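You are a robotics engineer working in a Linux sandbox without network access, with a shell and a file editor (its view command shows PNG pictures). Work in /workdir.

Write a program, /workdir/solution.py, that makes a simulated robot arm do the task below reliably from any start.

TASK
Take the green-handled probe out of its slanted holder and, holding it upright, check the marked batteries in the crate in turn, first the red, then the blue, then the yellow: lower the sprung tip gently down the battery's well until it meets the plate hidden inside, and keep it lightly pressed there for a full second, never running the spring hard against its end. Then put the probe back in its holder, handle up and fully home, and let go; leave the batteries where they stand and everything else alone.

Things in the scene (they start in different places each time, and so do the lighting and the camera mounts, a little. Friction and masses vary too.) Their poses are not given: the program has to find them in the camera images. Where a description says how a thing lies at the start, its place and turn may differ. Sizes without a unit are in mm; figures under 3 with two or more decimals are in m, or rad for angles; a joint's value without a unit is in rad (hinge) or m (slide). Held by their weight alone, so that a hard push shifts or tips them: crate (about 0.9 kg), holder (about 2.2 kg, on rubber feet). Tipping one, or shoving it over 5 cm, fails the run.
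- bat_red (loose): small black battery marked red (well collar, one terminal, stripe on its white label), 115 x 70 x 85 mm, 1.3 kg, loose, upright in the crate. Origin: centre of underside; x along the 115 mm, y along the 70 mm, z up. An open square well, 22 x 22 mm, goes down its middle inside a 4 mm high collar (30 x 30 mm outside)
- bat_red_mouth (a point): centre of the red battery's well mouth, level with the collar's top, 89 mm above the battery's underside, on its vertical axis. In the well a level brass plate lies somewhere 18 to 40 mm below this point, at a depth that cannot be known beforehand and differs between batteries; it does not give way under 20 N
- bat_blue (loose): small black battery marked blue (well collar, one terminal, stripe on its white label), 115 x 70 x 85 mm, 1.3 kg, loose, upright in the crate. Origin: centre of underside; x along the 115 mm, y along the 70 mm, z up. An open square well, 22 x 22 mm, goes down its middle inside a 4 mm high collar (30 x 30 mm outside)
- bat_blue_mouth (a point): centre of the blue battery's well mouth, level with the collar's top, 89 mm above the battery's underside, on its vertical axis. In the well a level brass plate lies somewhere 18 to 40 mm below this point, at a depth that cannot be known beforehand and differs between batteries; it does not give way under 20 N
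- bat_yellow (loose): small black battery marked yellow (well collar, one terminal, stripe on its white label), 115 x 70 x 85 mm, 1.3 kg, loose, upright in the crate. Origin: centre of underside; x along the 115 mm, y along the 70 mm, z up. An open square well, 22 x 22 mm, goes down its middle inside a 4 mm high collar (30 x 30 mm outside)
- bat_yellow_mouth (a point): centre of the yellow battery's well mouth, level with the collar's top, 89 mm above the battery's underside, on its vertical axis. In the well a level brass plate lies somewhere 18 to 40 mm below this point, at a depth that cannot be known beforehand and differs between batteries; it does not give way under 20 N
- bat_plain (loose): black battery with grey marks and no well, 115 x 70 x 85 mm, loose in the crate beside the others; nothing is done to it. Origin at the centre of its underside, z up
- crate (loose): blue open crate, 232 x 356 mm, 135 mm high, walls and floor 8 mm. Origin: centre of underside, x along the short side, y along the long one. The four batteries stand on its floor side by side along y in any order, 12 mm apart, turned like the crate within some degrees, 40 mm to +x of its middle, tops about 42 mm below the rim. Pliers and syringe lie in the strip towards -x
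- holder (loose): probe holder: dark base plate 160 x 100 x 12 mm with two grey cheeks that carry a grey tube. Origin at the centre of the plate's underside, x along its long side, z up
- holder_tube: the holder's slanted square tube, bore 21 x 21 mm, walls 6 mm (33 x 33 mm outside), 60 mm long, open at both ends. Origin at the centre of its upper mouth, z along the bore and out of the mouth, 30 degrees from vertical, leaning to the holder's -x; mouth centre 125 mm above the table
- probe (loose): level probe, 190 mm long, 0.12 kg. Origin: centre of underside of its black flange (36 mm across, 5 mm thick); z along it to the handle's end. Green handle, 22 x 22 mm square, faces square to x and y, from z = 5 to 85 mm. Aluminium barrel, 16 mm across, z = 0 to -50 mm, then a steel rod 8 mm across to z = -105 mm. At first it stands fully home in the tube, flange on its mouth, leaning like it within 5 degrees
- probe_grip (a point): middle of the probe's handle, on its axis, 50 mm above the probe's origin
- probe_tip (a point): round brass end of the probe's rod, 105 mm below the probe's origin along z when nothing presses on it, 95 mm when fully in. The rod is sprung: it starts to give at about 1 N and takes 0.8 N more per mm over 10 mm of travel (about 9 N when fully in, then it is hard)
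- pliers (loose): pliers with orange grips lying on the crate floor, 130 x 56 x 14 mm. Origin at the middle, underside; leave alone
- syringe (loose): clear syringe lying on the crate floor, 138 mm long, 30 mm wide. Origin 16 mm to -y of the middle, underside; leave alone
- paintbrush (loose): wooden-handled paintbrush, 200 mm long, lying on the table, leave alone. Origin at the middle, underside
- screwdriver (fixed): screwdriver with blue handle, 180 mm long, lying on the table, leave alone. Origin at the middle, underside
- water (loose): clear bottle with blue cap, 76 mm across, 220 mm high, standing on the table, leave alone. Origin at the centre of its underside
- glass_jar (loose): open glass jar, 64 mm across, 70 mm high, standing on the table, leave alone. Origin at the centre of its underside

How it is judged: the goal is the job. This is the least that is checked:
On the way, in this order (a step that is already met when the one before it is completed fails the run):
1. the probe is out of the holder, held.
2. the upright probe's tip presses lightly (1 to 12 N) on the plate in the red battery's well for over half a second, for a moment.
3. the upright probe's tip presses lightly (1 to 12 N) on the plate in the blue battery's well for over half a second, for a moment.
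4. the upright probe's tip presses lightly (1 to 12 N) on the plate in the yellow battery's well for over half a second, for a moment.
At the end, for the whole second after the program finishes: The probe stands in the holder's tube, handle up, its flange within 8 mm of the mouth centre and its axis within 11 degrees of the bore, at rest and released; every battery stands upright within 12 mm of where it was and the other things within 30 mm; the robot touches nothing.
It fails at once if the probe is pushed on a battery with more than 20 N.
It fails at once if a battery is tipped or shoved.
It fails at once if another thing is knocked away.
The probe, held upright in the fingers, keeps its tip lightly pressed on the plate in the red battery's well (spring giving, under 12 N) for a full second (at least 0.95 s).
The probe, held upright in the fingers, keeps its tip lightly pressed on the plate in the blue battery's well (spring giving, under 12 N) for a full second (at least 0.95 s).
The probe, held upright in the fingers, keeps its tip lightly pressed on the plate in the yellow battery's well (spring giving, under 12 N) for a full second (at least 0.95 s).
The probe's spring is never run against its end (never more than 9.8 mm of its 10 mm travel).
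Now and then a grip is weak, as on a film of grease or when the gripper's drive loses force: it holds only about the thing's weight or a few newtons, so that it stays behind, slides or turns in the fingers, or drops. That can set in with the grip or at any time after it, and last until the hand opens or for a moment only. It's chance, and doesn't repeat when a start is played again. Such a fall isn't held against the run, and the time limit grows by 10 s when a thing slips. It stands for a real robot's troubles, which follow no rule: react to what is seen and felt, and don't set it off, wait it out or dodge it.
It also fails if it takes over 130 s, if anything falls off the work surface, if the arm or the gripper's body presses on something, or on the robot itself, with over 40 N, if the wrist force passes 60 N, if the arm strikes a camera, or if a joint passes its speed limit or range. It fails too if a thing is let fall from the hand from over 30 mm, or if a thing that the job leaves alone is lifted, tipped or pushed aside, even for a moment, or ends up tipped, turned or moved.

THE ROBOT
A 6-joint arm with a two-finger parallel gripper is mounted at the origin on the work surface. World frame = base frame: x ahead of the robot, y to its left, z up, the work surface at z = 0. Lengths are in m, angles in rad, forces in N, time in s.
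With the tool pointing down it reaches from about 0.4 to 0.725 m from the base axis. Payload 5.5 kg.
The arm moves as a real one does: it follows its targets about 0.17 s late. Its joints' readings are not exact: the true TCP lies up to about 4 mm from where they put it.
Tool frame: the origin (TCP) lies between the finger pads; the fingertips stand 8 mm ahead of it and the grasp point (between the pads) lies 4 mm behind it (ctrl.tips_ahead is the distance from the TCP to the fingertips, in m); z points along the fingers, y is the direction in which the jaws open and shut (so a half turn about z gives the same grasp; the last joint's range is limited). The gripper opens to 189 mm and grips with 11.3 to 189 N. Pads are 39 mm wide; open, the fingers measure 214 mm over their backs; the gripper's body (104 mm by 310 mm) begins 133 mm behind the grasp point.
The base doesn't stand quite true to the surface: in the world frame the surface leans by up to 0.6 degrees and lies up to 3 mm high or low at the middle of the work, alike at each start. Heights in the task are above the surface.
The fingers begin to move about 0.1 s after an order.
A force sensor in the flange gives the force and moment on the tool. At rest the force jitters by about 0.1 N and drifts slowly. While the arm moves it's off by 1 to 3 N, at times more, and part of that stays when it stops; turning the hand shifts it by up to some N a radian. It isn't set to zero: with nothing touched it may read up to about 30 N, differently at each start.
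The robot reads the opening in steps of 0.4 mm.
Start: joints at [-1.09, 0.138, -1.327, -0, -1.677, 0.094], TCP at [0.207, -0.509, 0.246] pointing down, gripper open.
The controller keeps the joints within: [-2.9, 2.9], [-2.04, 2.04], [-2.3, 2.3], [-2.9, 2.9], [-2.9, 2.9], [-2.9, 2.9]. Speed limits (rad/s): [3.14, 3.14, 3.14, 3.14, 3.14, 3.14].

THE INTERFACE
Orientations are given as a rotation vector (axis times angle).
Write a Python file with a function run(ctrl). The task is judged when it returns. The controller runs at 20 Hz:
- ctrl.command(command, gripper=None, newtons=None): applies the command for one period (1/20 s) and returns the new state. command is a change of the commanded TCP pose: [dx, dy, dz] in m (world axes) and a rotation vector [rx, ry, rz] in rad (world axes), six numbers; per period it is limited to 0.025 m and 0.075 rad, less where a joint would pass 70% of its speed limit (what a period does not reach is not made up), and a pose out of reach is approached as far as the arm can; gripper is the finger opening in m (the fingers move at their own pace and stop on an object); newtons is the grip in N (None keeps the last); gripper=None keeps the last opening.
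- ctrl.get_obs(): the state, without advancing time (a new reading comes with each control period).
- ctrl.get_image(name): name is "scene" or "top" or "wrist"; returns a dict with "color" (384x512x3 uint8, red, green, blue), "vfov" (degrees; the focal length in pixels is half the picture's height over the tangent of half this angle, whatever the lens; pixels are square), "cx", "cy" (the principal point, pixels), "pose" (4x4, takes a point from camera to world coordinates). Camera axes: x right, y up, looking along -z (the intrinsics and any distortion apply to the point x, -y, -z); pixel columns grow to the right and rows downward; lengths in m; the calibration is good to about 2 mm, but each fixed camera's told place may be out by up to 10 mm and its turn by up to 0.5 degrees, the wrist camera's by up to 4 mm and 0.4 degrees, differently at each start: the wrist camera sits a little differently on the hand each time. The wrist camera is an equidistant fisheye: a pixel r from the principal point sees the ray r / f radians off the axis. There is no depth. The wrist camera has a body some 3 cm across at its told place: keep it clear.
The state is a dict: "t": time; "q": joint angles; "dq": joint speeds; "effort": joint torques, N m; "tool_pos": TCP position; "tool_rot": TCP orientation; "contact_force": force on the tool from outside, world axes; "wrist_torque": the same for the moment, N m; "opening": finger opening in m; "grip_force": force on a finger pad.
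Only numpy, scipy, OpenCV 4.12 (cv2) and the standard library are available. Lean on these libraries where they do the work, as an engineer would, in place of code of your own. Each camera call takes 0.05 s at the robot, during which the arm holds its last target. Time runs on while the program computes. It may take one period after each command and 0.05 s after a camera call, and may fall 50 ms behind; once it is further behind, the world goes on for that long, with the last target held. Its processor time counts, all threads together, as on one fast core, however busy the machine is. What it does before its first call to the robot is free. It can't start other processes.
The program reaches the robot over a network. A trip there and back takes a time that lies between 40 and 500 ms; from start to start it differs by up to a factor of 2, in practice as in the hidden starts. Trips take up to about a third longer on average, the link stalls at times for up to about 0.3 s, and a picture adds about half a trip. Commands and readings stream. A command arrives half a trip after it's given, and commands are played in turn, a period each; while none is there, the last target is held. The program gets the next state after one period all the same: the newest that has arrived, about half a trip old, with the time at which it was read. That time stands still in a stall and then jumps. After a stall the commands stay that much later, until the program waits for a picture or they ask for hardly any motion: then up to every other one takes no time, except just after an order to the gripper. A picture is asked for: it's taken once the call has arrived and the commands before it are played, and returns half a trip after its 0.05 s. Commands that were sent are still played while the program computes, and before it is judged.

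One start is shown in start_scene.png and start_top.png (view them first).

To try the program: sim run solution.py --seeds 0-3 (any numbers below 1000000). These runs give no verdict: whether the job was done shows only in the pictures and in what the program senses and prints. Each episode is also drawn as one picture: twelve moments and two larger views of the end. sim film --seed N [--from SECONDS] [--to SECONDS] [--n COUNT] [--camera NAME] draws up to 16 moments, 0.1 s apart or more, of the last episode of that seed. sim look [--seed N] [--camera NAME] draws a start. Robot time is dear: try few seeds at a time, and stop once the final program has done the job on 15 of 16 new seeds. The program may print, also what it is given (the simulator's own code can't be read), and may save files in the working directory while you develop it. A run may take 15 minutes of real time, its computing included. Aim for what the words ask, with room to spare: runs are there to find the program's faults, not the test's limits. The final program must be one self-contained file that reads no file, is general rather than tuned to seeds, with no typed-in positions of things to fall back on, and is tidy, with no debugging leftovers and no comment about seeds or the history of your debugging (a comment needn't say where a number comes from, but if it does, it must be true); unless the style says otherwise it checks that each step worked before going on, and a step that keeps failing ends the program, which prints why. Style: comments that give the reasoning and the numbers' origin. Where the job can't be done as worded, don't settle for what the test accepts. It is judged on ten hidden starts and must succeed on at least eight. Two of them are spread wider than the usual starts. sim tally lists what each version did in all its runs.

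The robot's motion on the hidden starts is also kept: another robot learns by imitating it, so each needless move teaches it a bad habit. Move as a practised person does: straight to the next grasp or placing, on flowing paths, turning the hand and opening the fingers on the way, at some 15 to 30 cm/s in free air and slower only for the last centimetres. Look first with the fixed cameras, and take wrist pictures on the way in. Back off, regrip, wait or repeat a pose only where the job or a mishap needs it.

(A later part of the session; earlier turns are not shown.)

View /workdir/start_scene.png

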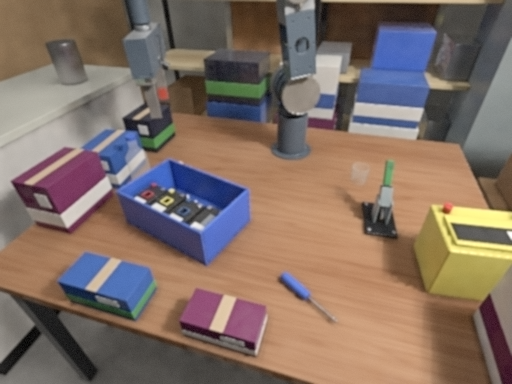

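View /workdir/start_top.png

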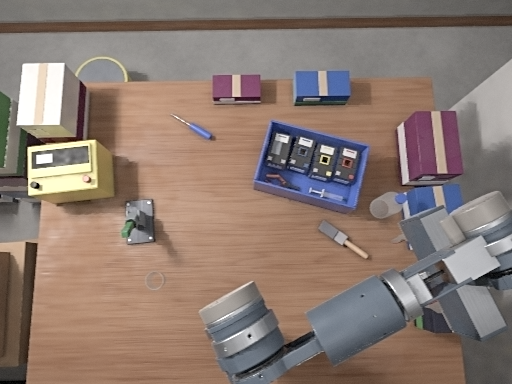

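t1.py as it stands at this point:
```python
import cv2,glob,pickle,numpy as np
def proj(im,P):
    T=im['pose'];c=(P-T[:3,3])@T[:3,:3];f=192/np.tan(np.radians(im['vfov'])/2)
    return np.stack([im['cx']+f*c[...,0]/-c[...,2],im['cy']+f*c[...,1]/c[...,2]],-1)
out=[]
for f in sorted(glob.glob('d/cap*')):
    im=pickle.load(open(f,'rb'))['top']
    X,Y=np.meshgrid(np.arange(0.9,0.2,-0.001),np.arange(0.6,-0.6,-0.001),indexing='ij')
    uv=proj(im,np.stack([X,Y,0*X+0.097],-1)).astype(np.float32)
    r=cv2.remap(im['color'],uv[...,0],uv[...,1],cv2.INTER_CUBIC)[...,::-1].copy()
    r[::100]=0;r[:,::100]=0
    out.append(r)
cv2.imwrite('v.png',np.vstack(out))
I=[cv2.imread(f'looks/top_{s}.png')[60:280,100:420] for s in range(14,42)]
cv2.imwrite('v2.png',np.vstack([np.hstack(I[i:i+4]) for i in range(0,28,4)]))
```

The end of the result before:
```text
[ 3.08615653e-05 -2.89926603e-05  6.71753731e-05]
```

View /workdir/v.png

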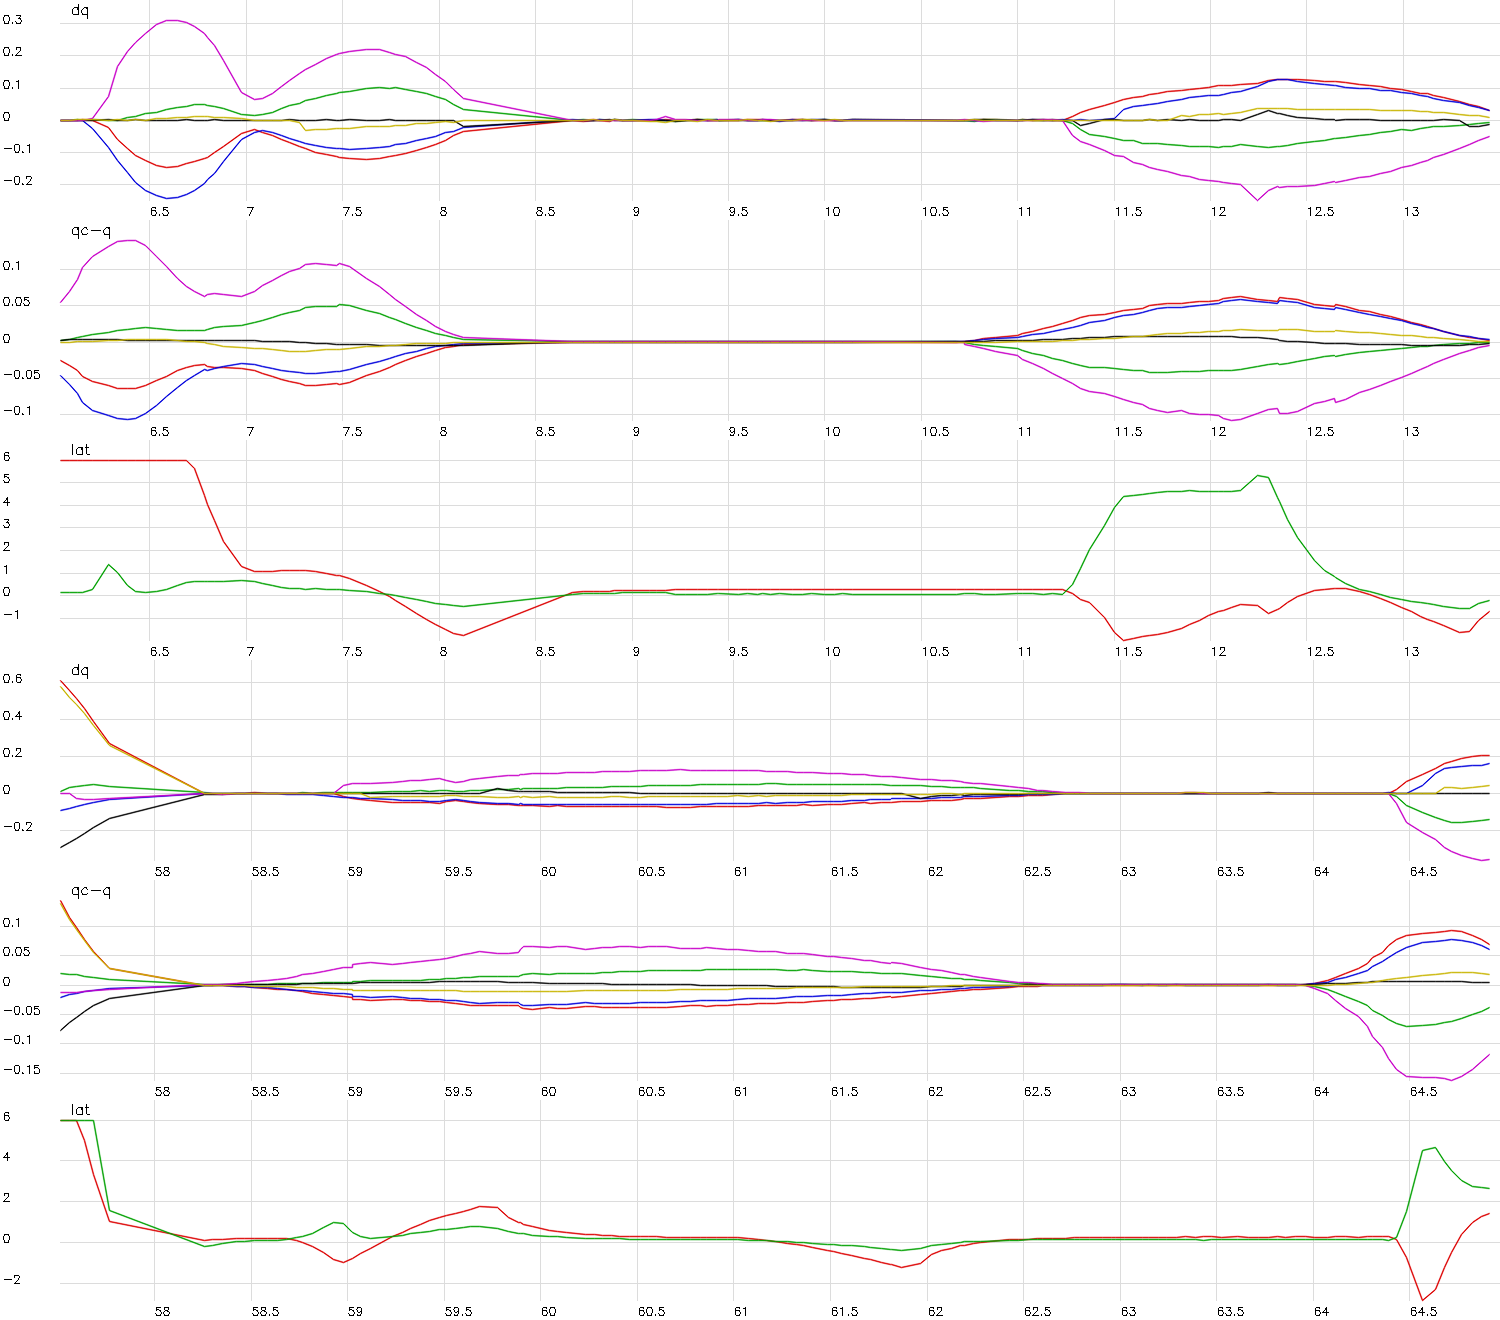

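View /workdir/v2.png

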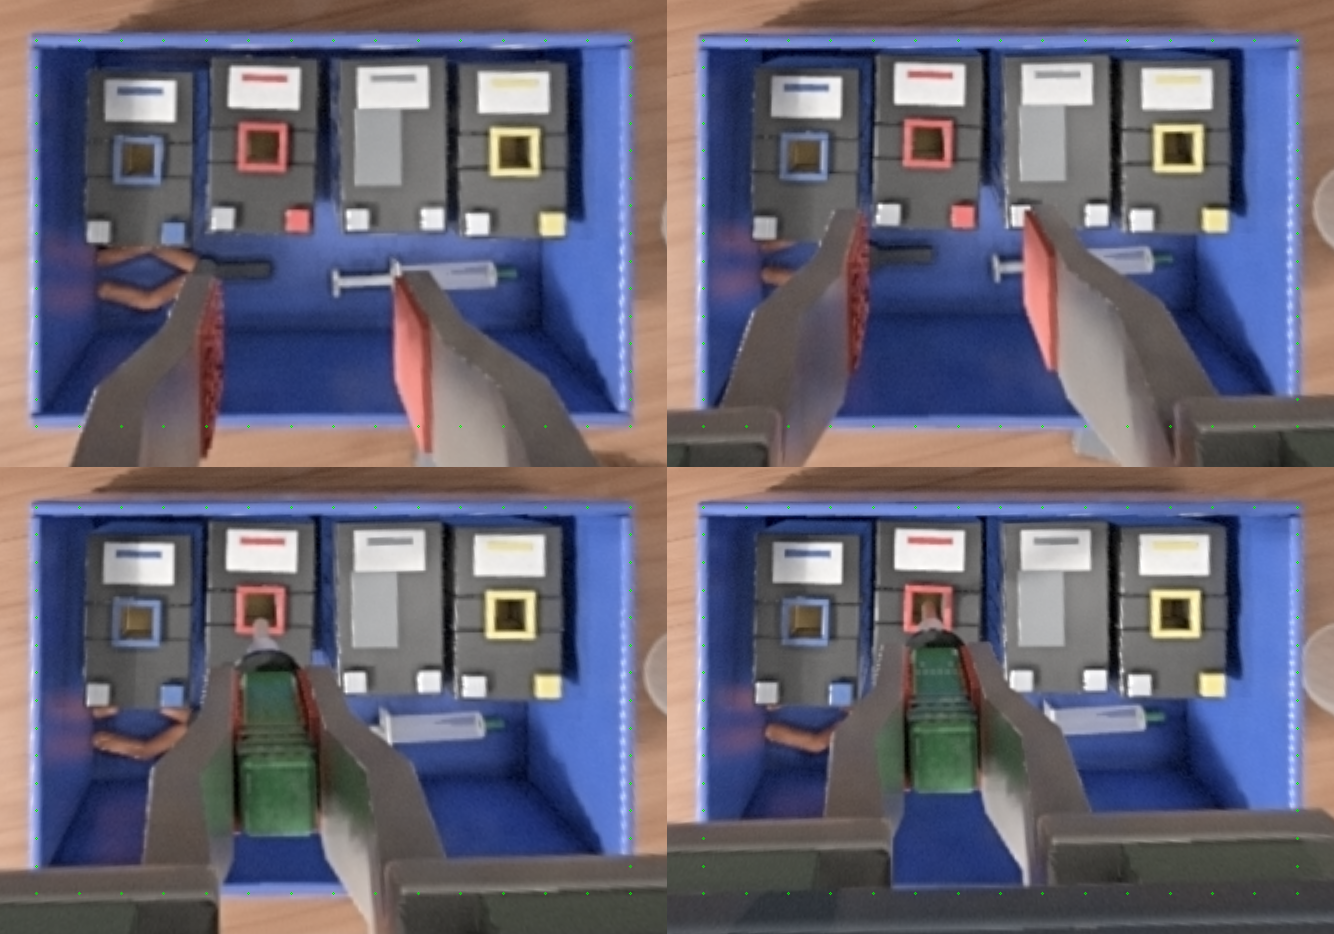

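```bash
cd /workdir; cat > solution.py <<'E'
"""Check three batteries with the sprung probe and put the probe back.

The top camera says roughly where things are (it may be 20 mm out). Whatever
needs millimetres is measured with the wrist camera alone: the holder, the
probe's place in the fingers and the wells. That camera's own mounting error
is then common to the tip and its target, and cancels.

Poses are 4x4 matrices; units are m, rad, N and s.
"""
import cv2
import numpy as np
from scipy.ndimage import binary_closing, label, uniform_filter1d
from scipy.optimize import least_squares, linear_sum_assignment
from scipy.spatial.transform import Rotation, Slerp

inv = np.linalg.inv


def pose(xyz=(0, 0, 0), yaw=0.0, pitch=0.0, roll=0.0):
    t = np.eye(4)
    t[:3, :3] = Rotation.from_euler("ZYX", [yaw, pitch, roll]).as_matrix()
    t[:3, 3] = xyz
    return t


def along(distance):
    """A shift along a frame's z axis."""
    return pose((0, 0, distance))


def apply(t, points):
    return np.asarray(points) @ t[:3, :3].T + t[:3, 3]


def turn2(yaw):
    return np.array([[np.cos(yaw), -np.sin(yaw)], [np.sin(yaw), np.cos(yaw)]])


def unit(v):
    return v / np.linalg.norm(v, axis=-1, keepdims=True)


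# Sizes from the task's description, unless a comment says otherwise.
COLOURS = ("red", "blue", "yellow")
MOUTH_HEIGHT = 0.008 + 0.089        # crate floor + battery with its collar
BATTERY_PITCH = 0.070 + 0.012
PLATE_HALF, PLATE_TOP = np.array([0.080, 0.050]), 0.012
LEAN = np.radians(30)
TUBE = pose((-0.015, 0, 0.125), pitch=-LEAN)   # the 15 mm was measured in wrist pictures
TIP, BARREL = 0.105, 0.050          # their ends' distances below the probe's origin
HANDLE_HALF, HANDLE_BASE, HANDLE_END = 0.011, 0.005, 0.085
SPRING_RATE = 800.0
PERIOD = 0.05

# The TCP's place on the handle: the fingertips stay 20 mm clear of the flange,
# and a probe that slips has 60 mm to slide before it leaves the pads.
GRIP_AT = 0.033
OPEN = 0.07                         # 24 mm a side: more than the top camera's error
GRIP, GRIP_FIRM, GRIP_SOFT = 40.0, 100.0, 12.0
PRESS = 4.5                         # 4.4 mm of the spring's 10: margin both ways
HOVER = 0.018                       # tip over the mouths; the terminals stand lower
TRAVEL = MOUTH_HEIGHT + 0.065       # tip height for travel, 27 mm over the crate's rim
CLEAR = TIP + 0.020                 # drawn out this far, the tip is clear of the tube
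FAST, BRISK, NEAR = 0.28, 0.16, 0.06
TURN_RATE = 0.9


class Failure(Exception):
    """A step that cannot be completed."""


class Dropped(Exception):
    """The fingers have closed on nothing."""


# ------------------------------------------------------------------ pictures

class View:
    """A picture with its camera model."""

    def __init__(self, image, fisheye):
        self.rgb = image["color"].astype(np.float32)
        self.pose = np.array(image["pose"])
        self.focal = 0.5 * len(self.rgb) / np.tan(np.radians(image["vfov"]) / 2)
        self.centre = np.array([image["cx"], image["cy"]])
        self.fisheye = fisheye
        self.tool = None            # for the wrist camera: the tool's pose at that moment

    def project(self, points):
        c = (points - self.pose[:3, 3]) @ (self.pose[:3, :3] * [1, -1, -1])
        side = np.hypot(c[..., 0], c[..., 1]) + 1e-12
        radius = np.arctan2(side, c[..., 2]) if self.fisheye else side / c[..., 2]
        return self.centre + self.focal * c[..., :2] * (radius / side)[..., None]

    def ray(self, pixels):
        x = (np.asarray(pixels) - self.centre) / self.focal
        radius = np.linalg.norm(x, axis=-1, keepdims=True) + 1e-12
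        angle = radius if self.fisheye else np.arctan(radius)
        local = np.concatenate([x / radius * np.sin(angle), np.cos(angle)], -1)
        return local @ (self.pose[:3, :3] * [1, -1, -1]).T

    def at_height(self, pixels, z):
        ray = self.ray(pixels)
        return self.pose[:3, 3] + ray * (z - self.pose[2, 3]) / ray[..., 2:]

    def sample(self, pixels):
        return cv2.remap(self.rgb, pixels.astype(np.float32), None, cv2.INTER_LINEAR)

    def plan(self, centre, yaw, z, half, step):
        """The level plane at height z redrawn to scale, and each cell's world x, y."""
        xy = grid(half, step) @ turn2(yaw).T + centre[:2]
        return self.sample(self.project(np.dstack([xy, np.full(xy.shape[:2], z)]))), xy


def grid(half, step):
    n = np.round(np.broadcast_to(half, 2) / step).astype(int)
    return np.dstack(np.mgrid[-n[0]:n[0] + 1, -n[1]:n[1] + 1]) * step


def box(xy, half, centre=(0, 0)):
    hx, hy = np.broadcast_to(half, 2)
    return (np.abs(xy[..., 0] - centre[0]) <= hx) & (np.abs(xy[..., 1] - centre[1]) <= hy)


def contrast(inside, outside):
    """A kernel that gives the mean over one mask less the mean over another."""
    return (inside / inside.sum() - outside / outside.sum()).astype(np.float32)


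def correlate(image, kernel):
    return cv2.filter2D(image.astype(np.float32), -1, kernel, borderType=cv2.BORDER_REPLICATE)


def peak(score):
    return np.unravel_index(score.argmax(), score.shape)


def tint(rgb, colour):
    """How strongly pixels show a colour, as a share of their brightness, so
    that shade matters little. Grey gives 0; the 20 damps noise in the dark."""
    r, g, b = np.moveaxis(rgb, -1, 0)
    if colour == "red":
        excess = r - np.maximum(g, b) - np.abs(g - b)
    elif colour == "yellow":
        excess = np.minimum(r, g) - b - np.abs(r - g)
    elif colour == "green":
        excess = g - (r + b) / 2 - np.maximum(r - g, 0) - np.maximum(b - g, 0)
    else:
        excess = b - r
    return excess / (np.maximum(np.maximum(r, g), b) + 20)


def greenness(rgb):
    return np.clip(tint(rgb, "green"), 0, 0.25)


def woodiness(rgb):
    return np.clip(-tint(rgb, "blue"), 0, 0.25)


def find_edges(view, pixels, normals, reach, material):
    """Along each outward normal, the offset (px) at which `material` ends, and
    whether it does. The cameras blur colour more than brightness, so colour
    picks out the edge and the sharpest change near it gives its place."""
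    s = np.arange(-reach - 2, reach + 2.01, 0.25)
    rgb = view.sample(pixels[:, None] + normals[:, None] * s[:, None])
    amount = material(rgb)
    step = np.maximum(amount[:, :-16] - amount[:, 16:], 0)              # over 4 px
    sharp = np.linalg.norm(rgb[:, 10:-6] - rgb[:, 6:-10], axis=-1)      # over 1 px
    best = (step * sharp).argmax(1)
    return s[8:-8][best], step[np.arange(len(best)), best] > 0.06


def fit_outline(views, shape, start, spread, material, reaches):
    """Fit the parameters of a convex body to its outline in the pictures.

    shape(x) gives its corners in the world; `spread` is how far each parameter
    may be expected to lie from `start`. Returns the parameters and the share of
    the outline that found an edge within 1.5 px."""
    share = np.linspace(0.15, 0.85, 14)[:, None]
    x = start = np.array(start, float)
    for reach in reaches:
        marks = []
        for view in views:
            corners = view.project(shape(x))
            hull = cv2.convexHull(corners.astype(np.float32), returnPoints=False)[:, 0]
            weights, normals = [], []
            for a, b in zip(hull, np.roll(hull, -1)):
                side = corners[b] - corners[a]
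                if np.linalg.norm(side) > 5:
                    weights.append(np.eye(len(corners))[a] * (1 - share) + np.eye(len(corners))[b] * share)
                    normals.append(np.tile(unit(side)[::-1] * [1, -1], (len(share), 1)))
            weights, normals = np.vstack(weights), np.vstack(normals)
            pixels = view.project(weights @ shape(x))
            offsets, seen = find_edges(view, pixels, normals, reach, material)
            marks.append((view, weights, normals, (pixels * normals).sum(1) + offsets, seen))

        def misses(x):
            corners = shape(x)
            return np.concatenate([np.where(seen, (view.project(w @ corners) * n).sum(1) - edge, 0)
                                   for view, w, n, edge, seen in marks])

        def residuals(x):
            # Cauchy loss on the edges only: hidden stretches must not pull the fit.
            miss, scale = misses(x), max(0.6, reach / 4)
            return np.r_[np.sign(miss) * scale * np.sqrt(np.log1p((miss / scale) ** 2)), (x - start) / spread]

        x = least_squares(residuals, x, x_scale=spread, max_nfev=12, ftol=1e-3).x
    seen = np.concatenate([mark[-1] for mark in marks])
    return x, np.mean(seen & (np.abs(misses(x)) < 1.5))


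def spot_crate(view):
    """Middle and yaw of the row of batteries: a block that is not blue, set
    40 mm off centre in a crate that is."""
    step = 0.007
    rgb, xy = view.plan(np.array([0.5, 0.0]), 0, MOUTH_HEIGHT, (0.42, 0.7), step)
    blue, cells = tint(rgb, "blue") > 0.22, grid(0.24, step)
    best = (0, 0, 0)
    for yaw in np.radians(np.arange(-180, 180, 5)):
        p = cells @ turn2(yaw)
        crate = box(p, (0.116, 0.178), (-0.04, 0)) & ~box(p, (0.06, 0.16))
        score = correlate(blue, contrast(crate, box(p, (0.052, 0.155))))
        best = max(best, (score.max(), yaw, tuple(xy[peak(score)])))
    if best[0] < 0.4:
        raise Failure("the top camera shows no crate with batteries")
    return np.array(best[2]), best[1]


def find_collars(view, row, yaw, z, reach):
    """For each colour, the middle of its collar and how clearly it showed.
    A collar is scored by its weakest side, so the blue gaps between batteries
    cannot pass for one; each colour gets a different one of the four places."""
    rgb, xy = view.plan(row, yaw, z, (0.022 + reach, 0.145 + reach), 0.001)
    p = grid(0.021, 0.001)
    side = contrast(box(p, (0.0021, 0.0101), (0.013, 0)),
                    box(p, (0.0011, 0.0081), (0.019, 0)) | box(p, (0.0011, 0.0081), (0.007, 0)))
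    local = (xy - row) @ turn2(yaw)
    slots = [box(local, reach, (0, BATTERY_PITCH * (j - 1.5))) for j in range(4)]
    scores, places = np.zeros((3, 4)), np.zeros((3, 4, 2))
    for i, colour in enumerate(COLOURS):
        shade = np.maximum(tint(rgb, colour), 0)
        sides = np.array([correlate(shade, np.rot90(side, k).copy()) for k in range(4)])
        response = (sides.mean(0) + sides.min(0)) / 2
        for j, slot in enumerate(slots):
            score = np.where(slot, response, -1)
            scores[i, j] = score.max()
            top = np.maximum(score - 0.8 * score.max(), 0) + 1e-12
            places[i, j] = np.tensordot(top, xy) / top.sum()
    return {COLOURS[i]: (np.r_[places[i, j], z], scores[i, j])
            for i, j in zip(*linear_sum_assignment(scores, maximize=True))}


def green_blobs(view):
    """Masks of the green patches that have about the handle's size."""
    count, labels, stats, _ = cv2.connectedComponentsWithStats((greenness(view.rgb) > 0.1).astype(np.uint8))
    blobs = []
    for i in np.flatnonzero(stats[1:count, cv2.CC_STAT_AREA] > 15) + 1:
        pixels = np.argwhere(labels == i)[:, ::-1]
        place = view.at_height(pixels.mean(0), 0.1)
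        scale = np.linalg.norm(place - view.pose[:3, 3]) / view.focal
        # Seen end-on the handle covers 5 cm2, side-on up to 25.
        if 2e-4 < len(pixels) * scale ** 2 < 45e-4 and 0.2 < np.hypot(*place[:2]) < 0.9:
            blobs.append(pixels)
    return blobs


def match_plate(view, centre, yaws, reach):
    """Best (score, pose) for the holder's plate, a grey oblong on wood.
    centre(yaw) is where to look for it."""
    step = 0.003
    rgb, xy = view.plan(np.mean([centre(yaw) for yaw in yaws], 0), 0, PLATE_TOP, 0.17, step)
    wood, cells = woodiness(rgb) / 0.25, grid(0.111, step)
    best = (-1, 0, (0, 0))
    for yaw in yaws:
        p = cells @ turn2(yaw)
        plate = box(p, PLATE_HALF)
        score = correlate(wood, contrast(box(p, PLATE_HALF + 0.012) & ~plate, plate & ~box(p, PLATE_HALF - 0.012)))
        score[~box(xy, reach, centre(yaw))] = -1
        best = max(best, (score.max(), yaw, tuple(xy[peak(score)])))
    return best[0], pose((*best[2], 0), best[1])


def spot_holder(view):
    """The holder's rough pose: a plate under a green handle, which leans to its -x."""
    middle = apply(TUBE, (0, 0, 0.05))
    best = (0.15, None)
    for pixels in green_blobs(view):
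        handle = view.at_height(pixels.mean(0), middle[2])[:2]
        found = match_plate(view, lambda yaw: handle - turn2(yaw) @ middle[:2],
                            np.radians(np.arange(-180, 180, 5)), 0.018)
        best = max(best, found, key=lambda match: match[0])
    if best[1] is None:
        raise Failure("the top camera shows no probe in a holder")
    return best[1]


def yaw_of(t):
    return np.arctan2(t[1, 0], t[0, 0])


def fit_holder(view, guess, spread, reaches):
    """The holder's pose from its plate's outline; the plate's size gives the height."""
    corners = np.array([[x, y, 1] for x in (-1, 1) for y in (-1, 1)]) * [*PLATE_HALF, PLATE_TOP]
    x, share = fit_outline([view], lambda x: apply(pose(x[:3], x[3]), corners),
                           [*guess[:3, 3], yaw_of(guess)], spread, lambda rgb: -woodiness(rgb), reaches)
    return pose(x[:3], x[3]), share


HANDLE = np.array([[x, y, z] for x in (-HANDLE_HALF, HANDLE_HALF) for y in (-HANDLE_HALF, HANDLE_HALF)
                   for z in (HANDLE_BASE, HANDLE_END)])


def fit_probe(views, guess, spread, reaches):
    """The probe's pose from its handle's outline. `spread` is for shifts along
    and turns about the guess's x, y, z."""
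    def moved(x):
        return guess @ pose(x[:3], x[5], x[4], x[3])

    x, share = fit_outline(views, lambda x: apply(moved(x), HANDLE), np.zeros(6), spread, greenness, reaches)
    return moved(x), share


def jaw_offset(view, opening):
    """How far to the tool's +y the point midway between the red pads appears.
    It is truly at 0, so this is the camera's sideways mounting error."""
    y = np.arange(-0.007, 0.016, 0.00025) + opening / 2
    edges = []
    for sign in (1, -1):
        # Strips across the pad's narrow side, which faces the camera at x = 39 / 2 mm.
        points = np.stack(np.broadcast_arrays(0.0195, sign * y, np.linspace(-0.008, 0.0, 8)[:, None]), -1)
        red = np.maximum(tint(view.sample(view.project(apply(view.tool, points))), "red"), 0).mean(0)
        if red.max() < 0.1:
            return 0.0
        edges.append(sign * y[np.flatnonzero(red > red.max() / 2)[-1]])
    return np.mean(edges)


# ------------------------------------------------- the probe in the fingers
# Flat pads on a square handle leave it three freedoms, all in the tool's x-z
# plane. A "hold" is (x, z, pitch): the place of the handle's GRIP_AT point in
# the tool frame, and the tip's swing from the tool's z towards the camera.

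def hold_pose(hold):
    """The probe's pose in the tool frame."""
    return pose((hold[0], 0, hold[1]), pitch=hold[2], roll=np.pi) @ along(-GRIP_AT)


def hold_of(probe_in_tool):
    x, _, z = apply(probe_in_tool, (0, 0, GRIP_AT))
    return np.array([x, z, np.arctan2(-probe_in_tool[0, 2], -probe_in_tool[2, 2])])


def held_points(holds, points):
    """Points of the probe in the tool frame, for many holds at once."""
    x, z, pitch = np.atleast_2d(holds).T[:, :, None]
    out, down = points[:, 0], GRIP_AT - points[:, 2]
    return np.stack(np.broadcast_arrays(x + out * np.cos(pitch) + down * np.sin(pitch), -points[:, 1],
                                        z - out * np.sin(pitch) + down * np.cos(pitch)), -1)


def bearings(eye, points):
    """Angles in the tool's x-z plane at which the camera, at `eye`, sees points."""
    return np.arctan2(eye[0] - points[..., 0], points[..., 2] - eye[2])


def handle_span(eye, holds):
    angles = bearings(eye, held_points(holds, HANDLE))
    return np.stack([angles.min(-1), angles.max(-1)], -1)


def see_handle_span(view):
    """The bearings at which the green between the pads begins and ends, or None."""
    eye = apply(inv(view.tool), view.pose[:3, 3])
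    angles = np.arange(0.05, 0.65, 1 / view.focal)

    def pixels(angle):
        points = np.stack(np.broadcast_arrays(eye[0] - 0.26 * np.sin(angle), np.linspace(-0.005, 0.005, 9)[:, None],
                                              eye[2] + 0.26 * np.cos(angle)), -1)
        return view.project(apply(view.tool, points))

    green = greenness(view.sample(pixels(angles))).mean(0) > 0.07
    runs, count = label(green | binary_closing(green, np.ones(15)))     # bridges ribs and glints
    if not count or np.bincount(runs)[1:].max() < 15:
        return None
    run = angles[runs == np.bincount(runs)[1:].argmax() + 1]
    span = []
    for end, outward in ((run[0], -1), (run[-1], 1)):
        at, beyond = pixels(np.array([end, end + outward / view.focal])).swapaxes(0, 1)
        offsets, _ = find_edges(view, at, beyond - at, 3, greenness)
        span.append(end + outward * np.median(offsets) / view.focal)
    return np.array(span)


def fit_hold(view, span, guess, spread):
    """The hold nearest to `guess` that shows the handle over `span`."""
    eye = apply(inv(view.tool), view.pose[:3, 3])
    return least_squares(lambda hold: np.r_[(handle_span(eye, hold)[0] - span) * view.focal / 0.4,
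                                            (hold - guess) / spread], guess, x_scale=spread).x


# ----------------------------------------------------------------------- arm

# Each joint's axis and the link after it, fitted to logged joint angles and TCP poses.
SHOULDER = 0.2933
AXES = np.array([(0, 0, 1), (0, 1, 0), (0, -1, 0), (0, 0, 1), (0, -1, 0), (0, 0, 1)])
LINKS = np.array([(0, 0.0124, 0), (0, 0, 0.3725), (0, 0, 0.4994), (0, -0.0638, 0), (0, 0, 0), (0, 0, 0.4685)])
LIMITS = np.array([2.9, 2.04, 2.3, 2.9, 2.9, 2.9])


def reachable(tool):
    """Whether the arm takes this pose with room to its joint limits and its elbow still bent."""
    def miss(q):
        place, turn = np.array([0, 0, SHOULDER]), np.eye(3)
        for joint, link in zip(Rotation.from_rotvec(AXES * q[:, None]).as_matrix(), LINKS):
            turn = turn @ joint
            place = place + turn @ link
        return np.r_[place - tool[:3, 3], (turn * [-1, -1, 1] - tool[:3, :3]).ravel()]

    wrist = apply(tool, -LINKS[-1])
    bearing = np.arctan2(wrist[1], wrist[0])
    twist = (bearing - yaw_of(tool) + np.pi) % (2 * np.pi) - np.pi
    fit = least_squares(miss, [bearing, 0, -1.5, 0, -1.6, twist], method="lm", max_nfev=200)
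    return fit.cost < 1e-8 and (np.abs(fit.x) < LIMITS - 0.05).all() and fit.x[2] < -0.3


class Arm:
    """Keeps the commanded pose and streams smooth paths to the robot."""

    def __init__(self, ctrl):
        self.ctrl = ctrl
        self.obs = ctrl.get_obs()
        self.target = self.measured()
        self.holding = False
        self.order = {}
        # The camera's place on the hand, read off while the arm stands still.
        self.camera = inv(self.target) @ ctrl.get_image("wrist")["pose"]
        self.camera_shift = 0.0

    def measured(self):
        t = pose(self.obs["tool_pos"])
        t[:3, :3] = Rotation.from_rotvec(self.obs["tool_rot"]).as_matrix()
        return t

    def force(self):
        return np.array(self.obs["contact_force"])

    def look(self, name="wrist"):
        view = View(self.ctrl.get_image(name), fisheye=name == "wrist")
        self.obs = self.ctrl.get_obs()
        if view.fisheye:
            view.tool = view.pose @ inv(self.camera)
            view.pose[:3, 3] -= self.camera_shift * view.tool[:3, 1]
        return view

    def fingers(self, opening, newtons=None):
        """Order the gripper with the next command."""
        self.order = {"gripper": opening, "newtons": newtons}
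        if opening:
            self.holding = False

    def send(self, target):
        turn = Rotation.from_matrix(target[:3, :3] @ self.target[:3, :3].T).as_rotvec()
        self.obs = self.ctrl.command(np.r_[target[:3, 3] - self.target[:3, 3], turn], **self.order)
        self.target, self.order = target, {}
        if self.holding and self.obs["opening"] < HANDLE_HALF:
            self.holding = False
            raise Dropped

    def stay(self, seconds, until=lambda: False):
        for _ in range(round(seconds / PERIOD)):
            if until():
                break
            self.send(self.target)
        return until()

    def glide(self, *legs):
        """One flowing move through (pose, speed) legs. The straight legs are
        averaged over 0.4 s, which rounds the corners and eases both ends."""
        poses, times = [self.target], [0.0]
        for goal, speed in legs:
            step = inv(poses[-1]) @ goal
            times.append(times[-1] + max(np.linalg.norm(step[:3, 3]) / speed, 1e-3,
                                         Rotation.from_matrix(step[:3, :3]).magnitude() / TURN_RATE))
            poses.append(goal)
        poses = np.array(poses)
        clock = np.clip(np.arange(-3, np.ceil(times[-1] / PERIOD) + 5) * PERIOD, 0, times[-1])
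        path = np.tile(np.eye(4), (len(clock), 1, 1))
        path[:, :3, :3] = Slerp(times, Rotation.from_matrix(poses[:, :3, :3]))(clock).as_matrix()
        path[:, :3, 3] = np.transpose([np.interp(clock, times, axis) for axis in poses[:, :3, 3].T])
        for _ in range(2):
            path = uniform_filter1d(path, 5, axis=0, mode="nearest")
        path[:, :3, :3] = Rotation.from_matrix(path[:, :3, :3]).as_matrix()
        for target in path:
            self.send(target)

    def swing(self, goal, height):
        """Legs that go round the base to `goal`, at `height` on the way: a
        straight line could cut inside the arm's reach."""
        ends = np.array([self.target, goal])
        turn = Slerp([0, 1], Rotation.from_matrix(ends[:, :3, :3]))
        radii, angles = np.hypot(*ends[:, :2, 3].T), np.arctan2(ends[:, 1, 3], ends[:, 0, 3])
        legs = []
        for s in np.linspace(0, 1, 9)[1:]:
            radius, angle = np.interp(s, [0, 1], radii), np.interp(s, [0, 1], angles)
            z = np.interp(s, [0, 0.125, 0.75, 1], [ends[0, 2, 3], height, height, goal[2, 3]])
            t = pose((radius * np.cos(angle), radius * np.sin(angle), z))
            t[:3, :3] = turn(s).as_matrix()
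            legs.append((t, FAST))
        return legs


# ----------------------------------------------------------------------- job

class Job:
    def __init__(self, ctrl):
        self.arm = Arm(ctrl)
        top = self.arm.look("top")
        self.holder = spot_holder(top)
        self.row, self.row_yaw = spot_crate(top)
        self.mouths = {colour: place for colour, (place, _) in
                       find_collars(top, self.row, self.row_yaw, MOUTH_HEIGHT, 0.018).items()}
        self.sightings = {colour: [] for colour in COLOURS}
        self.todo = list(COLOURS)
        self.hold = self.span = None
        self.zero = None

    def say(self, text):
        print(f"{self.arm.obs['t']:5.1f} s  {text}")

    def tool_for(self, probe):
        return probe @ inv(hold_pose(self.hold))

    def probe_now(self):
        return self.arm.measured() @ hold_pose(self.hold)

    def in_tube(self, out):
        """The tool's pose with the probe centred in the bore, `out` from home."""
        return self.tool_for(self.holder @ TUBE @ along(out))

    def upright(self, tip):
        return self.tool_for(pose(tip, self.press_yaw) @ along(TIP))

    # -- taking the probe

    def choose_hold(self):
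        """Along the handle if the elbow allows; close to the base, with the hand a little steeper."""
        for pitch in np.radians(np.arange(0, 31, 3)):
            self.hold = np.array([0, 0, pitch])
            if reachable(self.in_tube(0)):
                return
        raise Failure("the holder is out of reach")

    def measure_holder(self):
        """From the hand's stand-off: the holder's pose, and the probe's in it."""
        view = self.arm.look()
        error = jaw_offset(view, self.arm.obs["opening"])
        self.arm.camera_shift += error
        view.pose[:3, 3] -= error * view.tool[:3, 1]
        yaws = yaw_of(self.holder) + np.radians(np.arange(-9, 10, 3))
        _, rough = match_plate(view, lambda _: self.holder[:2, 3], yaws, 0.035)
        holder, plate_seen = fit_holder(view, rough, [0.01, 0.01, 0.01, 0.1], (5, 2))
        # The barrel has 2.5 mm and 5 degrees of play; the flange rests on the mouth.
        probe, handle_seen = fit_probe([view], holder @ TUBE, [0.003, 0.003, 0.0002, 0.03, 0.05, 0.1], (8, 3, 2))
        d = inv(holder @ TUBE) @ probe
        self.say(f"DBG cam {error*1e3:.1f} holder {holder[:3,3].round(4)} {np.degrees(yaw_of(holder)):.1f} seen {plate_seen:.2f} {handle_seen:.2f} probe {(d[:3,3]*1e3).round(1)} {np.degrees(Rotation.from_matrix(d[:3,:3]).as_rotvec()).round(1)}")
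        if plate_seen > 0.3:
            self.holder = holder
        return probe if min(plate_seen, handle_seen) > 0.3 else None

    def grip(self):
        self.arm.fingers(0.0, GRIP)
        self.arm.send(self.arm.target)
        self.arm.stay(2.0, until=lambda: self.arm.obs["opening"] < 0.024)
        self.arm.holding = 0.018 < self.arm.obs["opening"] < 0.024
        return self.arm.holding

    def take(self):
        arm = self.arm
        self.choose_hold()
        arm.fingers(OPEN)
        arm.glide(*arm.swing(self.in_tube(0.13), 0.29))
        probe = self.measure_holder()
        if probe is None:
            raise Failure("probe not seen")
        # Square to the holder, centred on the handle: the pads square the probe up.
        square = self.holder @ TUBE
        square[:3, 3] += apply(probe, (0, 0, GRIP_AT)) - apply(square, (0, 0, GRIP_AT))
        arm.glide((self.tool_for(square @ along(0.075)), BRISK), (self.tool_for(square @ along(0.015)), BRISK),
                  (self.tool_for(square), NEAR))
        arm.stay(0.15)              # the arm's lag
        if not self.grip():
            raise Failure("no grip")
        self.hold = hold_of(inv(arm.measured()) @ probe)
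        # Joints that reverse stick for a moment and pull the hand some mm off
        # line, so the barrel is started gently.
        arm.glide((self.in_tube(0.008), 0.02), (self.in_tube(BARREL), 0.08), (self.in_tube(CLEAR), BRISK))
        view = arm.look()
        self.span = see_handle_span(view)
        if self.span is None:
            raise Dropped
        hold = fit_hold(view, self.span, self.hold, [0.003, 0.001, 0.04])
        self.say(f"DBG hold {self.hold*[1e3,1e3,57.3]} -> {hold*[1e3,1e3,57.3]}")
        self.hold = hold

    # -- checking the batteries

    def check_hold(self, view):
        span = see_handle_span(view)
        if span is None:
            raise Dropped
        change = (span - self.span) * view.focal
        self.say(f"DBG span change {change.round(1)} grip {self.arm.obs['grip_force']:.0f}")
        if np.abs(change).max() > 2:
            self.say("DBG SLIP")
            self.hold = fit_hold(view, span, self.hold, [0.003, 0.02, 0.1])
            self.span = span

    def see_wells(self, view):
        """Update the mouths from a wrist picture. Their common height comes from
        crossing the rays of all pictures so far, with the holder's table height
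        as a weak prior; each one's x, y from the ray that looks most nearly down it."""
        height = self.mouths["red"][2]
        found = find_collars(view, self.row, self.row_yaw, height, 0.032)
        for colour, (place, score) in found.items():
            if score > 0.07:
                eye = view.pose[:3, 3]
                self.sightings[colour].append((eye, (place - eye) / (place - eye)[2]))

        def hits(colour, z):
            return np.array([eye + slope * (z - eye[2]) for eye, slope in self.sightings[colour]])

        seen = [colour for colour in COLOURS if self.sightings[colour]]
        prior = self.holder[2, 3] + MOUTH_HEIGHT
        height = least_squares(lambda z: np.concatenate(
            [(z - prior) / 0.004] + [(hits(c, z[0]) - hits(c, z[0]).mean(0)).ravel() / 0.0005 for c in seen]),
            [prior], x_scale=0.004).x[0]
        for colour in COLOURS:
            self.mouths[colour][2] = height
        for colour in seen:
            steepest = np.argmin([np.linalg.norm(slope) for _, slope in self.sightings[colour]])
            self.mouths[colour] = hits(colour, height)[steepest]
        self.say("DBG wells " + " ".join(f"{self.mouths[c].round(4)} {found[c][1]:.2f}" for c in COLOURS))

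    def look_at_crate(self):
        view = self.arm.look()
        self.zero = self.arm.force()[2]
        self.check_hold(view)
        self.see_wells(view)

    def go_to_crate(self):
        """Stop for a picture 10 cm short of the next well: with the one taken
        over that well it gives the mouths' height."""
        self.press_yaw = self.row_yaw
        mouth = self.mouths[self.todo[0]]
        spot = mouth[:2] + 0.1 * unit(self.arm.target[:2, 3] - mouth[:2])
        rise = pose((0, 0, 0.025)) @ self.arm.target
        self.arm.glide((rise, BRISK), (self.upright((*spot, TRAVEL)), FAST))
        self.look_at_crate()

    def press(self, colour):
        """Feel down the well and keep the tip on the plate. Returns the tool's pose there, or None."""
        arm, mouth = self.arm, self.mouths[colour]
        tip = apply(arm.target @ hold_pose(self.hold), (0, 0, -TIP))
        over = np.r_[mouth[:2], tip[2]]
        legs = [(self.upright(over), FAST if tip[2] > mouth[2] + 0.04 else BRISK)]
        arm.glide(*legs, (self.upright(mouth + [0, 0, 0.008]), 0.1))
        ordered, forces, free, since = -0.008, [], [], None
        zero, deadline = self.zero, arm.obs["t"] + 15
        while arm.obs["t"] < deadline and ordered < 0.075:
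            depth = mouth[2] - apply(self.probe_now(), (0, 0, -TIP))[2]
            forces.append(arm.force()[2])
            if free is not None and depth > -0.008:
                free.append(forces[-1])
                if depth > 0.010:
                    zero, free = np.median(free[len(free) // 2:]), None
            force = max(np.median(forces[-3:]) - zero, 0)
            goal = depth + (PRESS - force) / SPRING_RATE
            if force > PRESS + 2.5:
                ordered = min(ordered, goal)
            elif force < PRESS - 1:
                ordered = np.clip(goal, ordered, ordered + 0.02 * PERIOD)
            arm.send(self.upright(mouth - [0, 0, ordered]))
            if force < 2.5:
                since = None
            elif since is None:
                since = arm.obs["t"]
            elif arm.obs["t"] - since > 1.1:
                self.say(f"{colour}: {force:.1f} N at {depth * 1e3:.0f} mm DBG dz {zero - self.zero:.1f} lat {(apply(self.probe_now(), (0, 0, -TIP)) - mouth)[:2].round(4)}")
                return arm.measured()
        return None

    def check_battery(self, colour):
        self.press(colour)
        mouth = self.mouths[colour]
        self.arm.glide((pose((0, 0, 0.005)) @ self.arm.target, 0.025), (self.upright(mouth + [0, 0, HOVER]), 0.1))
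        self.look_at_crate()
        self.todo.pop(0)

    # -- putting it back

    def put_back(self):
        arm = self.arm
        tip = apply(arm.target @ hold_pose(self.hold), (0, 0, -TIP))
        arm.glide((self.upright((*(tip[:2] - 0.02 * unit(tip[:2])), TRAVEL)), BRISK),
                  (pose((0, 0, 0.025)) @ self.in_tube(CLEAR + 0.01), FAST), (self.in_tube(CLEAR), 0.1))
        view = arm.look()
        self.check_hold(view)
        holder, seen = fit_holder(view, self.holder, [0.003, 0.003, 0.0001, 0.02], (4, 2))
        self.say(f"DBG holder moved {((inv(self.holder) @ holder)[:3,3]*1e3).round(1)} {np.degrees(yaw_of(holder)-yaw_of(self.holder)):.1f} {seen:.2f}")
        if seen > 0.3:
            self.holder = holder
        tube = self.holder @ TUBE
        zero = arm.force()
        arm.fingers(0.0, GRIP_SOFT)
        arm.glide((self.in_tube(TIP - 0.01), 0.08), (self.in_tube(BARREL + 0.012), 0.1))
        ordered, pushes = BARREL + 0.012, []
        for _ in range(200):
            out = (inv(tube) @ self.probe_now())[2, 3]
            pushes.append((arm.force() - zero) @ tube[:3, 2])
            if np.median(pushes[-3:]) > 6 or ordered <= 0.001:
                break
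            lead = 0.012 if out > BARREL - 0.004 else 0.04
            ordered = np.clip(max(out - lead, 0.001), ordered - min(NEAR, 0.015 + 3 * ordered) * PERIOD, ordered)
            arm.send(self.in_tube(ordered))
        arm.stay(1.0, until=lambda: (inv(tube) @ self.probe_now())[2, 3] < 0.004)
        self.say(f"DBG in: out {(inv(tube) @ self.probe_now())[2, 3]*1e3:.1f} push {max(pushes):.1f} f {(arm.force()-zero).round(1)}")
        arm.fingers(OPEN)
        arm.stay(0.25)
        arm.glide((self.in_tube(0.13), BRISK))
        self.measure_holder()

    def run(self):
        self.take()
        self.go_to_crate()
        while self.todo:
            self.check_battery(self.todo[0])
        self.put_back()


def run(ctrl):
    try:
        Job(ctrl).run()
    except Failure as why:
        print("Stopped:", why)
E
cat > dev.py <<'E'
import pickle,os,traceback,sys,time
sys.path.insert(0,'/workdir')
import solution
class Rec:
    def __init__(s,c):s.c=c;s.L=[];s.I=[];s.tips_ahead=c.tips_ahead
    def get_obs(s):return s.c.get_obs()
    def command(s,cmd,**k):
        o=s.c.command(cmd,**k);s.L.append(dict(o,cmd=cmd,k=k));return o
    def get_image(s,n):
        im=s.c.get_image(n);s.I.append(dict(im,name=n,obs=s.c.get_obs()));return im
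def run(ctrl,R=Rec):
    r=R(ctrl)
    try:solution.run(r)
    except Exception:print(traceback.format_exc())
    fn='d/r_%d.pkl'%(time.time()*1e3%1e8+os.getpid());print('log',fn);pickle.dump((r.L,r.I),open(fn,'wb'))
E
cat > t9.py <<'E'
from solution import *
import pickle,glob,time
np.set_printoptions(precision=4,suppress=True,linewidth=200)
caps=[pickle.load(open(f,'rb'))['top'] for f in sorted(glob.glob('d/cap*'))]
res=pickle.load(open('d/res.pkl','rb'))
for s in range(42):
    im=caps[s] if s<2 else dict(caps[0],color=cv2.imread(f'looks/top_{s}.png')[...,::-1])
    v=View(im,False);t=time.time();row,yaw=spot_crate(v);h=spot_holder(v);c=find_collars(v,row,yaw,.097,.018)
    print(s,(h[:2,3]-res[s][0][2]).round(3),np.degrees(yaw_of(h)-res[s][0][1]).round(),[(round(np.linalg.norm(c[k][0][:2]-p)*1e3),round(float(c[k][1]),2)) for k,p in zip(COLOURS,res[s][1])],round(time.time()-t,2))
L,I=pickle.load(open('d/ex2.pkl','rb'));L1,I1=pickle.load(open('d/ex1.pkl','rb'))
o=I[0]['obs'];T=pose(o['tool_pos']);T[:3,:3]=Rotation.from_rotvec(o['tool_rot']).as_matrix();cam=inv(T)@I[0]['pose']
def V(im):v=View(im,True);v.tool=v.pose@inv(cam);return v
for im in [I1[4],I1[5],I1[8],I1[9],I[1],I[2],I[14]]:
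    v=V(im);t=time.time();_,r=match_plate(v,lambda _:np.array([.44,.32]),np.radians(np.arange(0,19,3)),.035);h,a=fit_holder(v,r,[.01,.01,.01,.1],(5,2));p,b=fit_probe([v],h@TUBE,[0.003, 0.003, 0.0002, 0.03, 0.05, 0.1], (8, 3, 2));d=inv(h@TUBE)@p
    print(jaw_offset(v,.06),h[:3,3],yaw_of(h),a,b,d[:3,3]*1e3,np.degrees(Rotation.from_matrix(d[:3,:3]).as_rotvec()),time.time()-t)
g=hold_of(inv(V(I[2]).tool)@p);print(g)
for i in[3,4,6,8,9,10,11,12,13]:
    v=V(I[i]);s=see_handle_span(v);print(i,s*v.focal,fit_hold(v,s,g,[.003,.001,.04])*[1e3,1e3,57.3])
for im in[I1[2],I1[10],I[6],I[8]]:print(find_collars(V(im),np.array([.58,-.22]),-.18,.092,.032))
t=time.time();print(reachable(V(I[2]).tool),reachable(V(I[6]).tool),time.time()-t)
E
OMP_NUM_THREADS=1 python3 t9.py
```

```text
0 [-0. -0.] 2.0 [(1, 0.06), (6, 0.03), (6, 0.04)] 0.55
1 [-0. -0.] 3.0 [(10, 0.05), (0, 0.04), (11, 0.04)] 0.68
2 [-0. -0.] 0.0 [(5, 0.04), (3, 0.03), (7, 0.03)] 0.54
3 [ 0.003 -0.   ] 1.0 [(3, 0.05), (6, 0.03), (10, 0.02)] 0.85
4 [-0. -0.] 1.0 [(1, 0.05), (3, 0.03), (1, 0.02)] 0.65
5 [-0. -0.] 0.0 [(0, 0.06), (4, 0.04), (10, 0.03)] 0.64
6 [ 0.003 -0.   ] 2.0 [(5, 0.04), (3, 0.02), (5, 0.02)] 0.5
7 [-0. -0.] -2.0 [(7, 0.06), (4, 0.04), (8, 0.04)] 0.79
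8 [-0. -0.] -2.0 [(2, 0.05), (1, 0.04), (11, 0.04)] 0.58
9 [-0. -0.] -1.0 [(7, 0.05), (4, 0.03), (1, 0.01)] 0.61
10 [0.003 0.003] -2.0 [(1, 0.04), (1, 0.03), (6, 0.05)] 0.92
11 [-0. -0.] 1.0 [(1, 0.06), (0, 0.03), (3, 0.06)] 0.55
12 [-0. -0.] 0.0 [(1, 0.05), (0, 0.03), (9, 0.04)] 0.42
13 [-0. -0.] 0.0 [(8, 0.04), (0, 0.03), (6, 0.02)] 0.42
14 [-0. -0.] 2.0 [(2, 0.06), (4, 0.03), (2, 0.03)] 0.42
15 [-0. -0.] 3.0 [(6, 0.04), (2, 0.02), (7, 0.03)] 0.44
16 [-0. -0.] 3.0 [(1, 0.06), (2, 0.04), (6, 0.06)] 0.42
17 [-0. -0.] 0.0 [(1, 0.05), (1, 0.02), (2, 0.02)] 0.31
18 [-0. -0.] 0.0 [(1, 0.05), (38, 0.03), (6, 0.05)] 0.66
19 [-0. -0.] 0.0 [(1, 0.05), (1, 0.04), (2, 0.01)] 0.71
20 [-0.     0.003] -0.0 [(2, 0.05), (1, 0.02), (8, 0.02)] 0.71
21 [-0. -0.] 1.0 [(2, 0.04), (4, 0.03), (9, 0.02)] 0.54
22 [-0. -0.] -2.0 [(1, 0.06), (1, 0.04), (9, 0.02)] 0.85
23 [-0.     0.003] 5.0 [(6, 0.05), (1, 0.04), (4, 0.03)] 0.68
24 [-0.003  0.003] 0.0 [(7, 0.05), (6, 0.03), (5, 0.04)] 0.67
25 [-0. -0.] 2.0 [(4, 0.05), (0, 0.03), (2, 0.0)] 0.48
26 [-0. -0.] 1.0 [(0, 0.04), (1, 0.03), (3, 0.04)] 0.8
27 [-0. -0.] 1.0 [(1, 0.07), (1, 0.03), (1, 0.04)] 0.45
28 [-0. -0.] 1.0 [(0, 0.06), (4, 0.03), (4, 0.02)] 0.45
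29 [-0. -0.] -1.0 [(0, 0.07), (0, 0.03), (10, 0.05)] 0.48
30 [-0.     0.003] 1.0 [(0, 0.05), (3, 0.02), (4, 0.04)] 0.35
31 [ 0.003 -0.   ] 1.0 [(2, 0.05), (8, 0.03), (0, 0.03)] 0.35
32 [-0. -0.] -3.0 [(6, 0.05), (0, 0.04), (4, 0.04)] 0.45
33 [-0. -0.] 0.0 [(2, 0.05), (4, 0.04), (2, 0.04)] 0.57
34 [0.018 0.003] -2.0 [(4, 0.04), (0, 0.03), (1, 0.01)] 0.37
35 [-0. -0.] -1.0 [(0, 0.04), (1, 0.02), (9, 0.02)] 0.35
36 [-0. -0.] 3.0 [(4, 0.04), (1, 0.03), (9, 0.03)] 0.38
37 [-0. -0.] -3.0 [(1, 0.07), (1, 0.04), (5, 0.06)] 0.75
38 [-0. -0.] 0.0 [(0, 0.05), (1, 0.03), (9, 0.04)] 0.71
39 [-0.003  0.003] 2.0 [(2, 0.06), (2, 0.03), (8, 0.02)] 0.49
40 [ 0.003 -0.   ] -2.0 [(5, 0.05), (0, 0.03), (6, 0.04)] 0.73
41 [-0. -0.] 0.0 [(2, 0.03), (3, 0.02), (1, 0.01)] 0.36
0.0 [ 0.4309  0.3269 -0.008 ] 0.15037732495549128 0.8928571428571429 0.9404761904761905 [-4.769   0.2274  0.0086] [ 1.6981  0.5036 -3.3741] 0.0312042236328125
0.0 [ 0.431   0.3269 -0.0086] 0.15322099625216354 0.8392857142857143 0.8809523809523809 [-4.8884 -1.0499  0.0159] [0.0807 0.501  0.6251] 0.029565095901489258
0.0 [ 0.4317  0.3261 -0.0085] 0.14127918588818106 0.8035714285714286 0.9642857142857143 [-6.3191 -1.7077  0.0249] [0.3289 0.9361 2.2628] 0.028359174728393555
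0.0 [ 0.4333  0.3262 -0.0069] 0.1678810498479739 0.8214285714285714 0.9642857142857143 [-10.1246   0.2958   0.0433] [0.698  0.6377 0.512 ] 0.026177644729614258
0.0 [ 0.4315  0.3262 -0.0098] 0.16803669305655847 0.8928571428571429 0.9523809523809523 [-5.1295  0.8362  0.0107] [ 1.0453  0.6191 -4.6234] 0.02617168426513672
0.0 [ 0.4315  0.3261 -0.0079] 0.1542428218292082 0.75 0.8214285714285714 [-6.9577 -1.2326  0.0189] [ 1.765   1.0655 -2.7719] 0.031510353088378906
0.0 [ 0.4312  0.3267 -0.0087] 0.15702703739439905 0.8392857142857143 0.9047619047619048 [-5.461   1.2795  0.0132] [ 1.9826  1.3629 -3.1017] 0.03104543685913086
[-0.0047  0.0062 -0.0229]
3 [103.2402 170.2402] [-6.5086  6.1033 -0.6096]
4 [102.2402 171.2402] [-6.1781  6.0628  0.7396]
6 [102.2402 172.2402] [-6.4403  6.0221  1.3688]
8 [101.9902 172.2402] [-6.2926  6.0206  1.5547]
9 [102.2402 172.2402] [-6.4403  6.0221  1.3688]
10 [102.2402 171.2402] [-6.1781  6.0628  0.7396]
11 [102.2402 171.2402] [-6.1781  6.0628  0.7396]
12 [102.2402 171.2402] [-6.1781  6.0628  0.7396]
13 [102.2402 171.2402] [-6.1781  6.0628  0.7396]
{'red': (array([ 0.5854, -0.1866,  0.092 ]), np.float64(0.1556582897901535)), 'blue': (array([ 0.5948, -0.1052,  0.092 ]), np.float64(0.12162695825099945)), 'yellow': (array([ 0.55  , -0.3509,  0.092 ]), np.float64(0.05090412497520447))}
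{'red': (array([ 0.5842, -0.1872,  0.092 ]), np.float64(0.17340822517871857)), 'blue': (array([ 0.5937, -0.1055,  0.092 ]), np.float64(0.13547345995903015)), 'yellow': (array([ 0.5487, -0.351 ,  0.092 ]), np.float64(0.05169961601495743))}
{'red': (array([ 0.5845, -0.1871,  0.092 ]), np.float64(0.1608862280845642)), 'blue': (array([ 0.5936, -0.1053,  0.092 ]), np.float64(0.13502036035060883)), 'yellow': (array([ 0.5482, -0.3509,  0.092 ]), np.float64(0.046296376734972))}
{'red': (array([ 0.5844, -0.1881,  0.092 ]), np.float64(0.11806413531303406)), 'blue': (array([ 0.5932, -0.1057,  0.092 ]), np.float64(0.14543631672859192)), 'yellow': (array([ 0.548 , -0.3513,  0.092 ]), np.float64(0.054805636405944824))}
True True 0.009783267974853516
```

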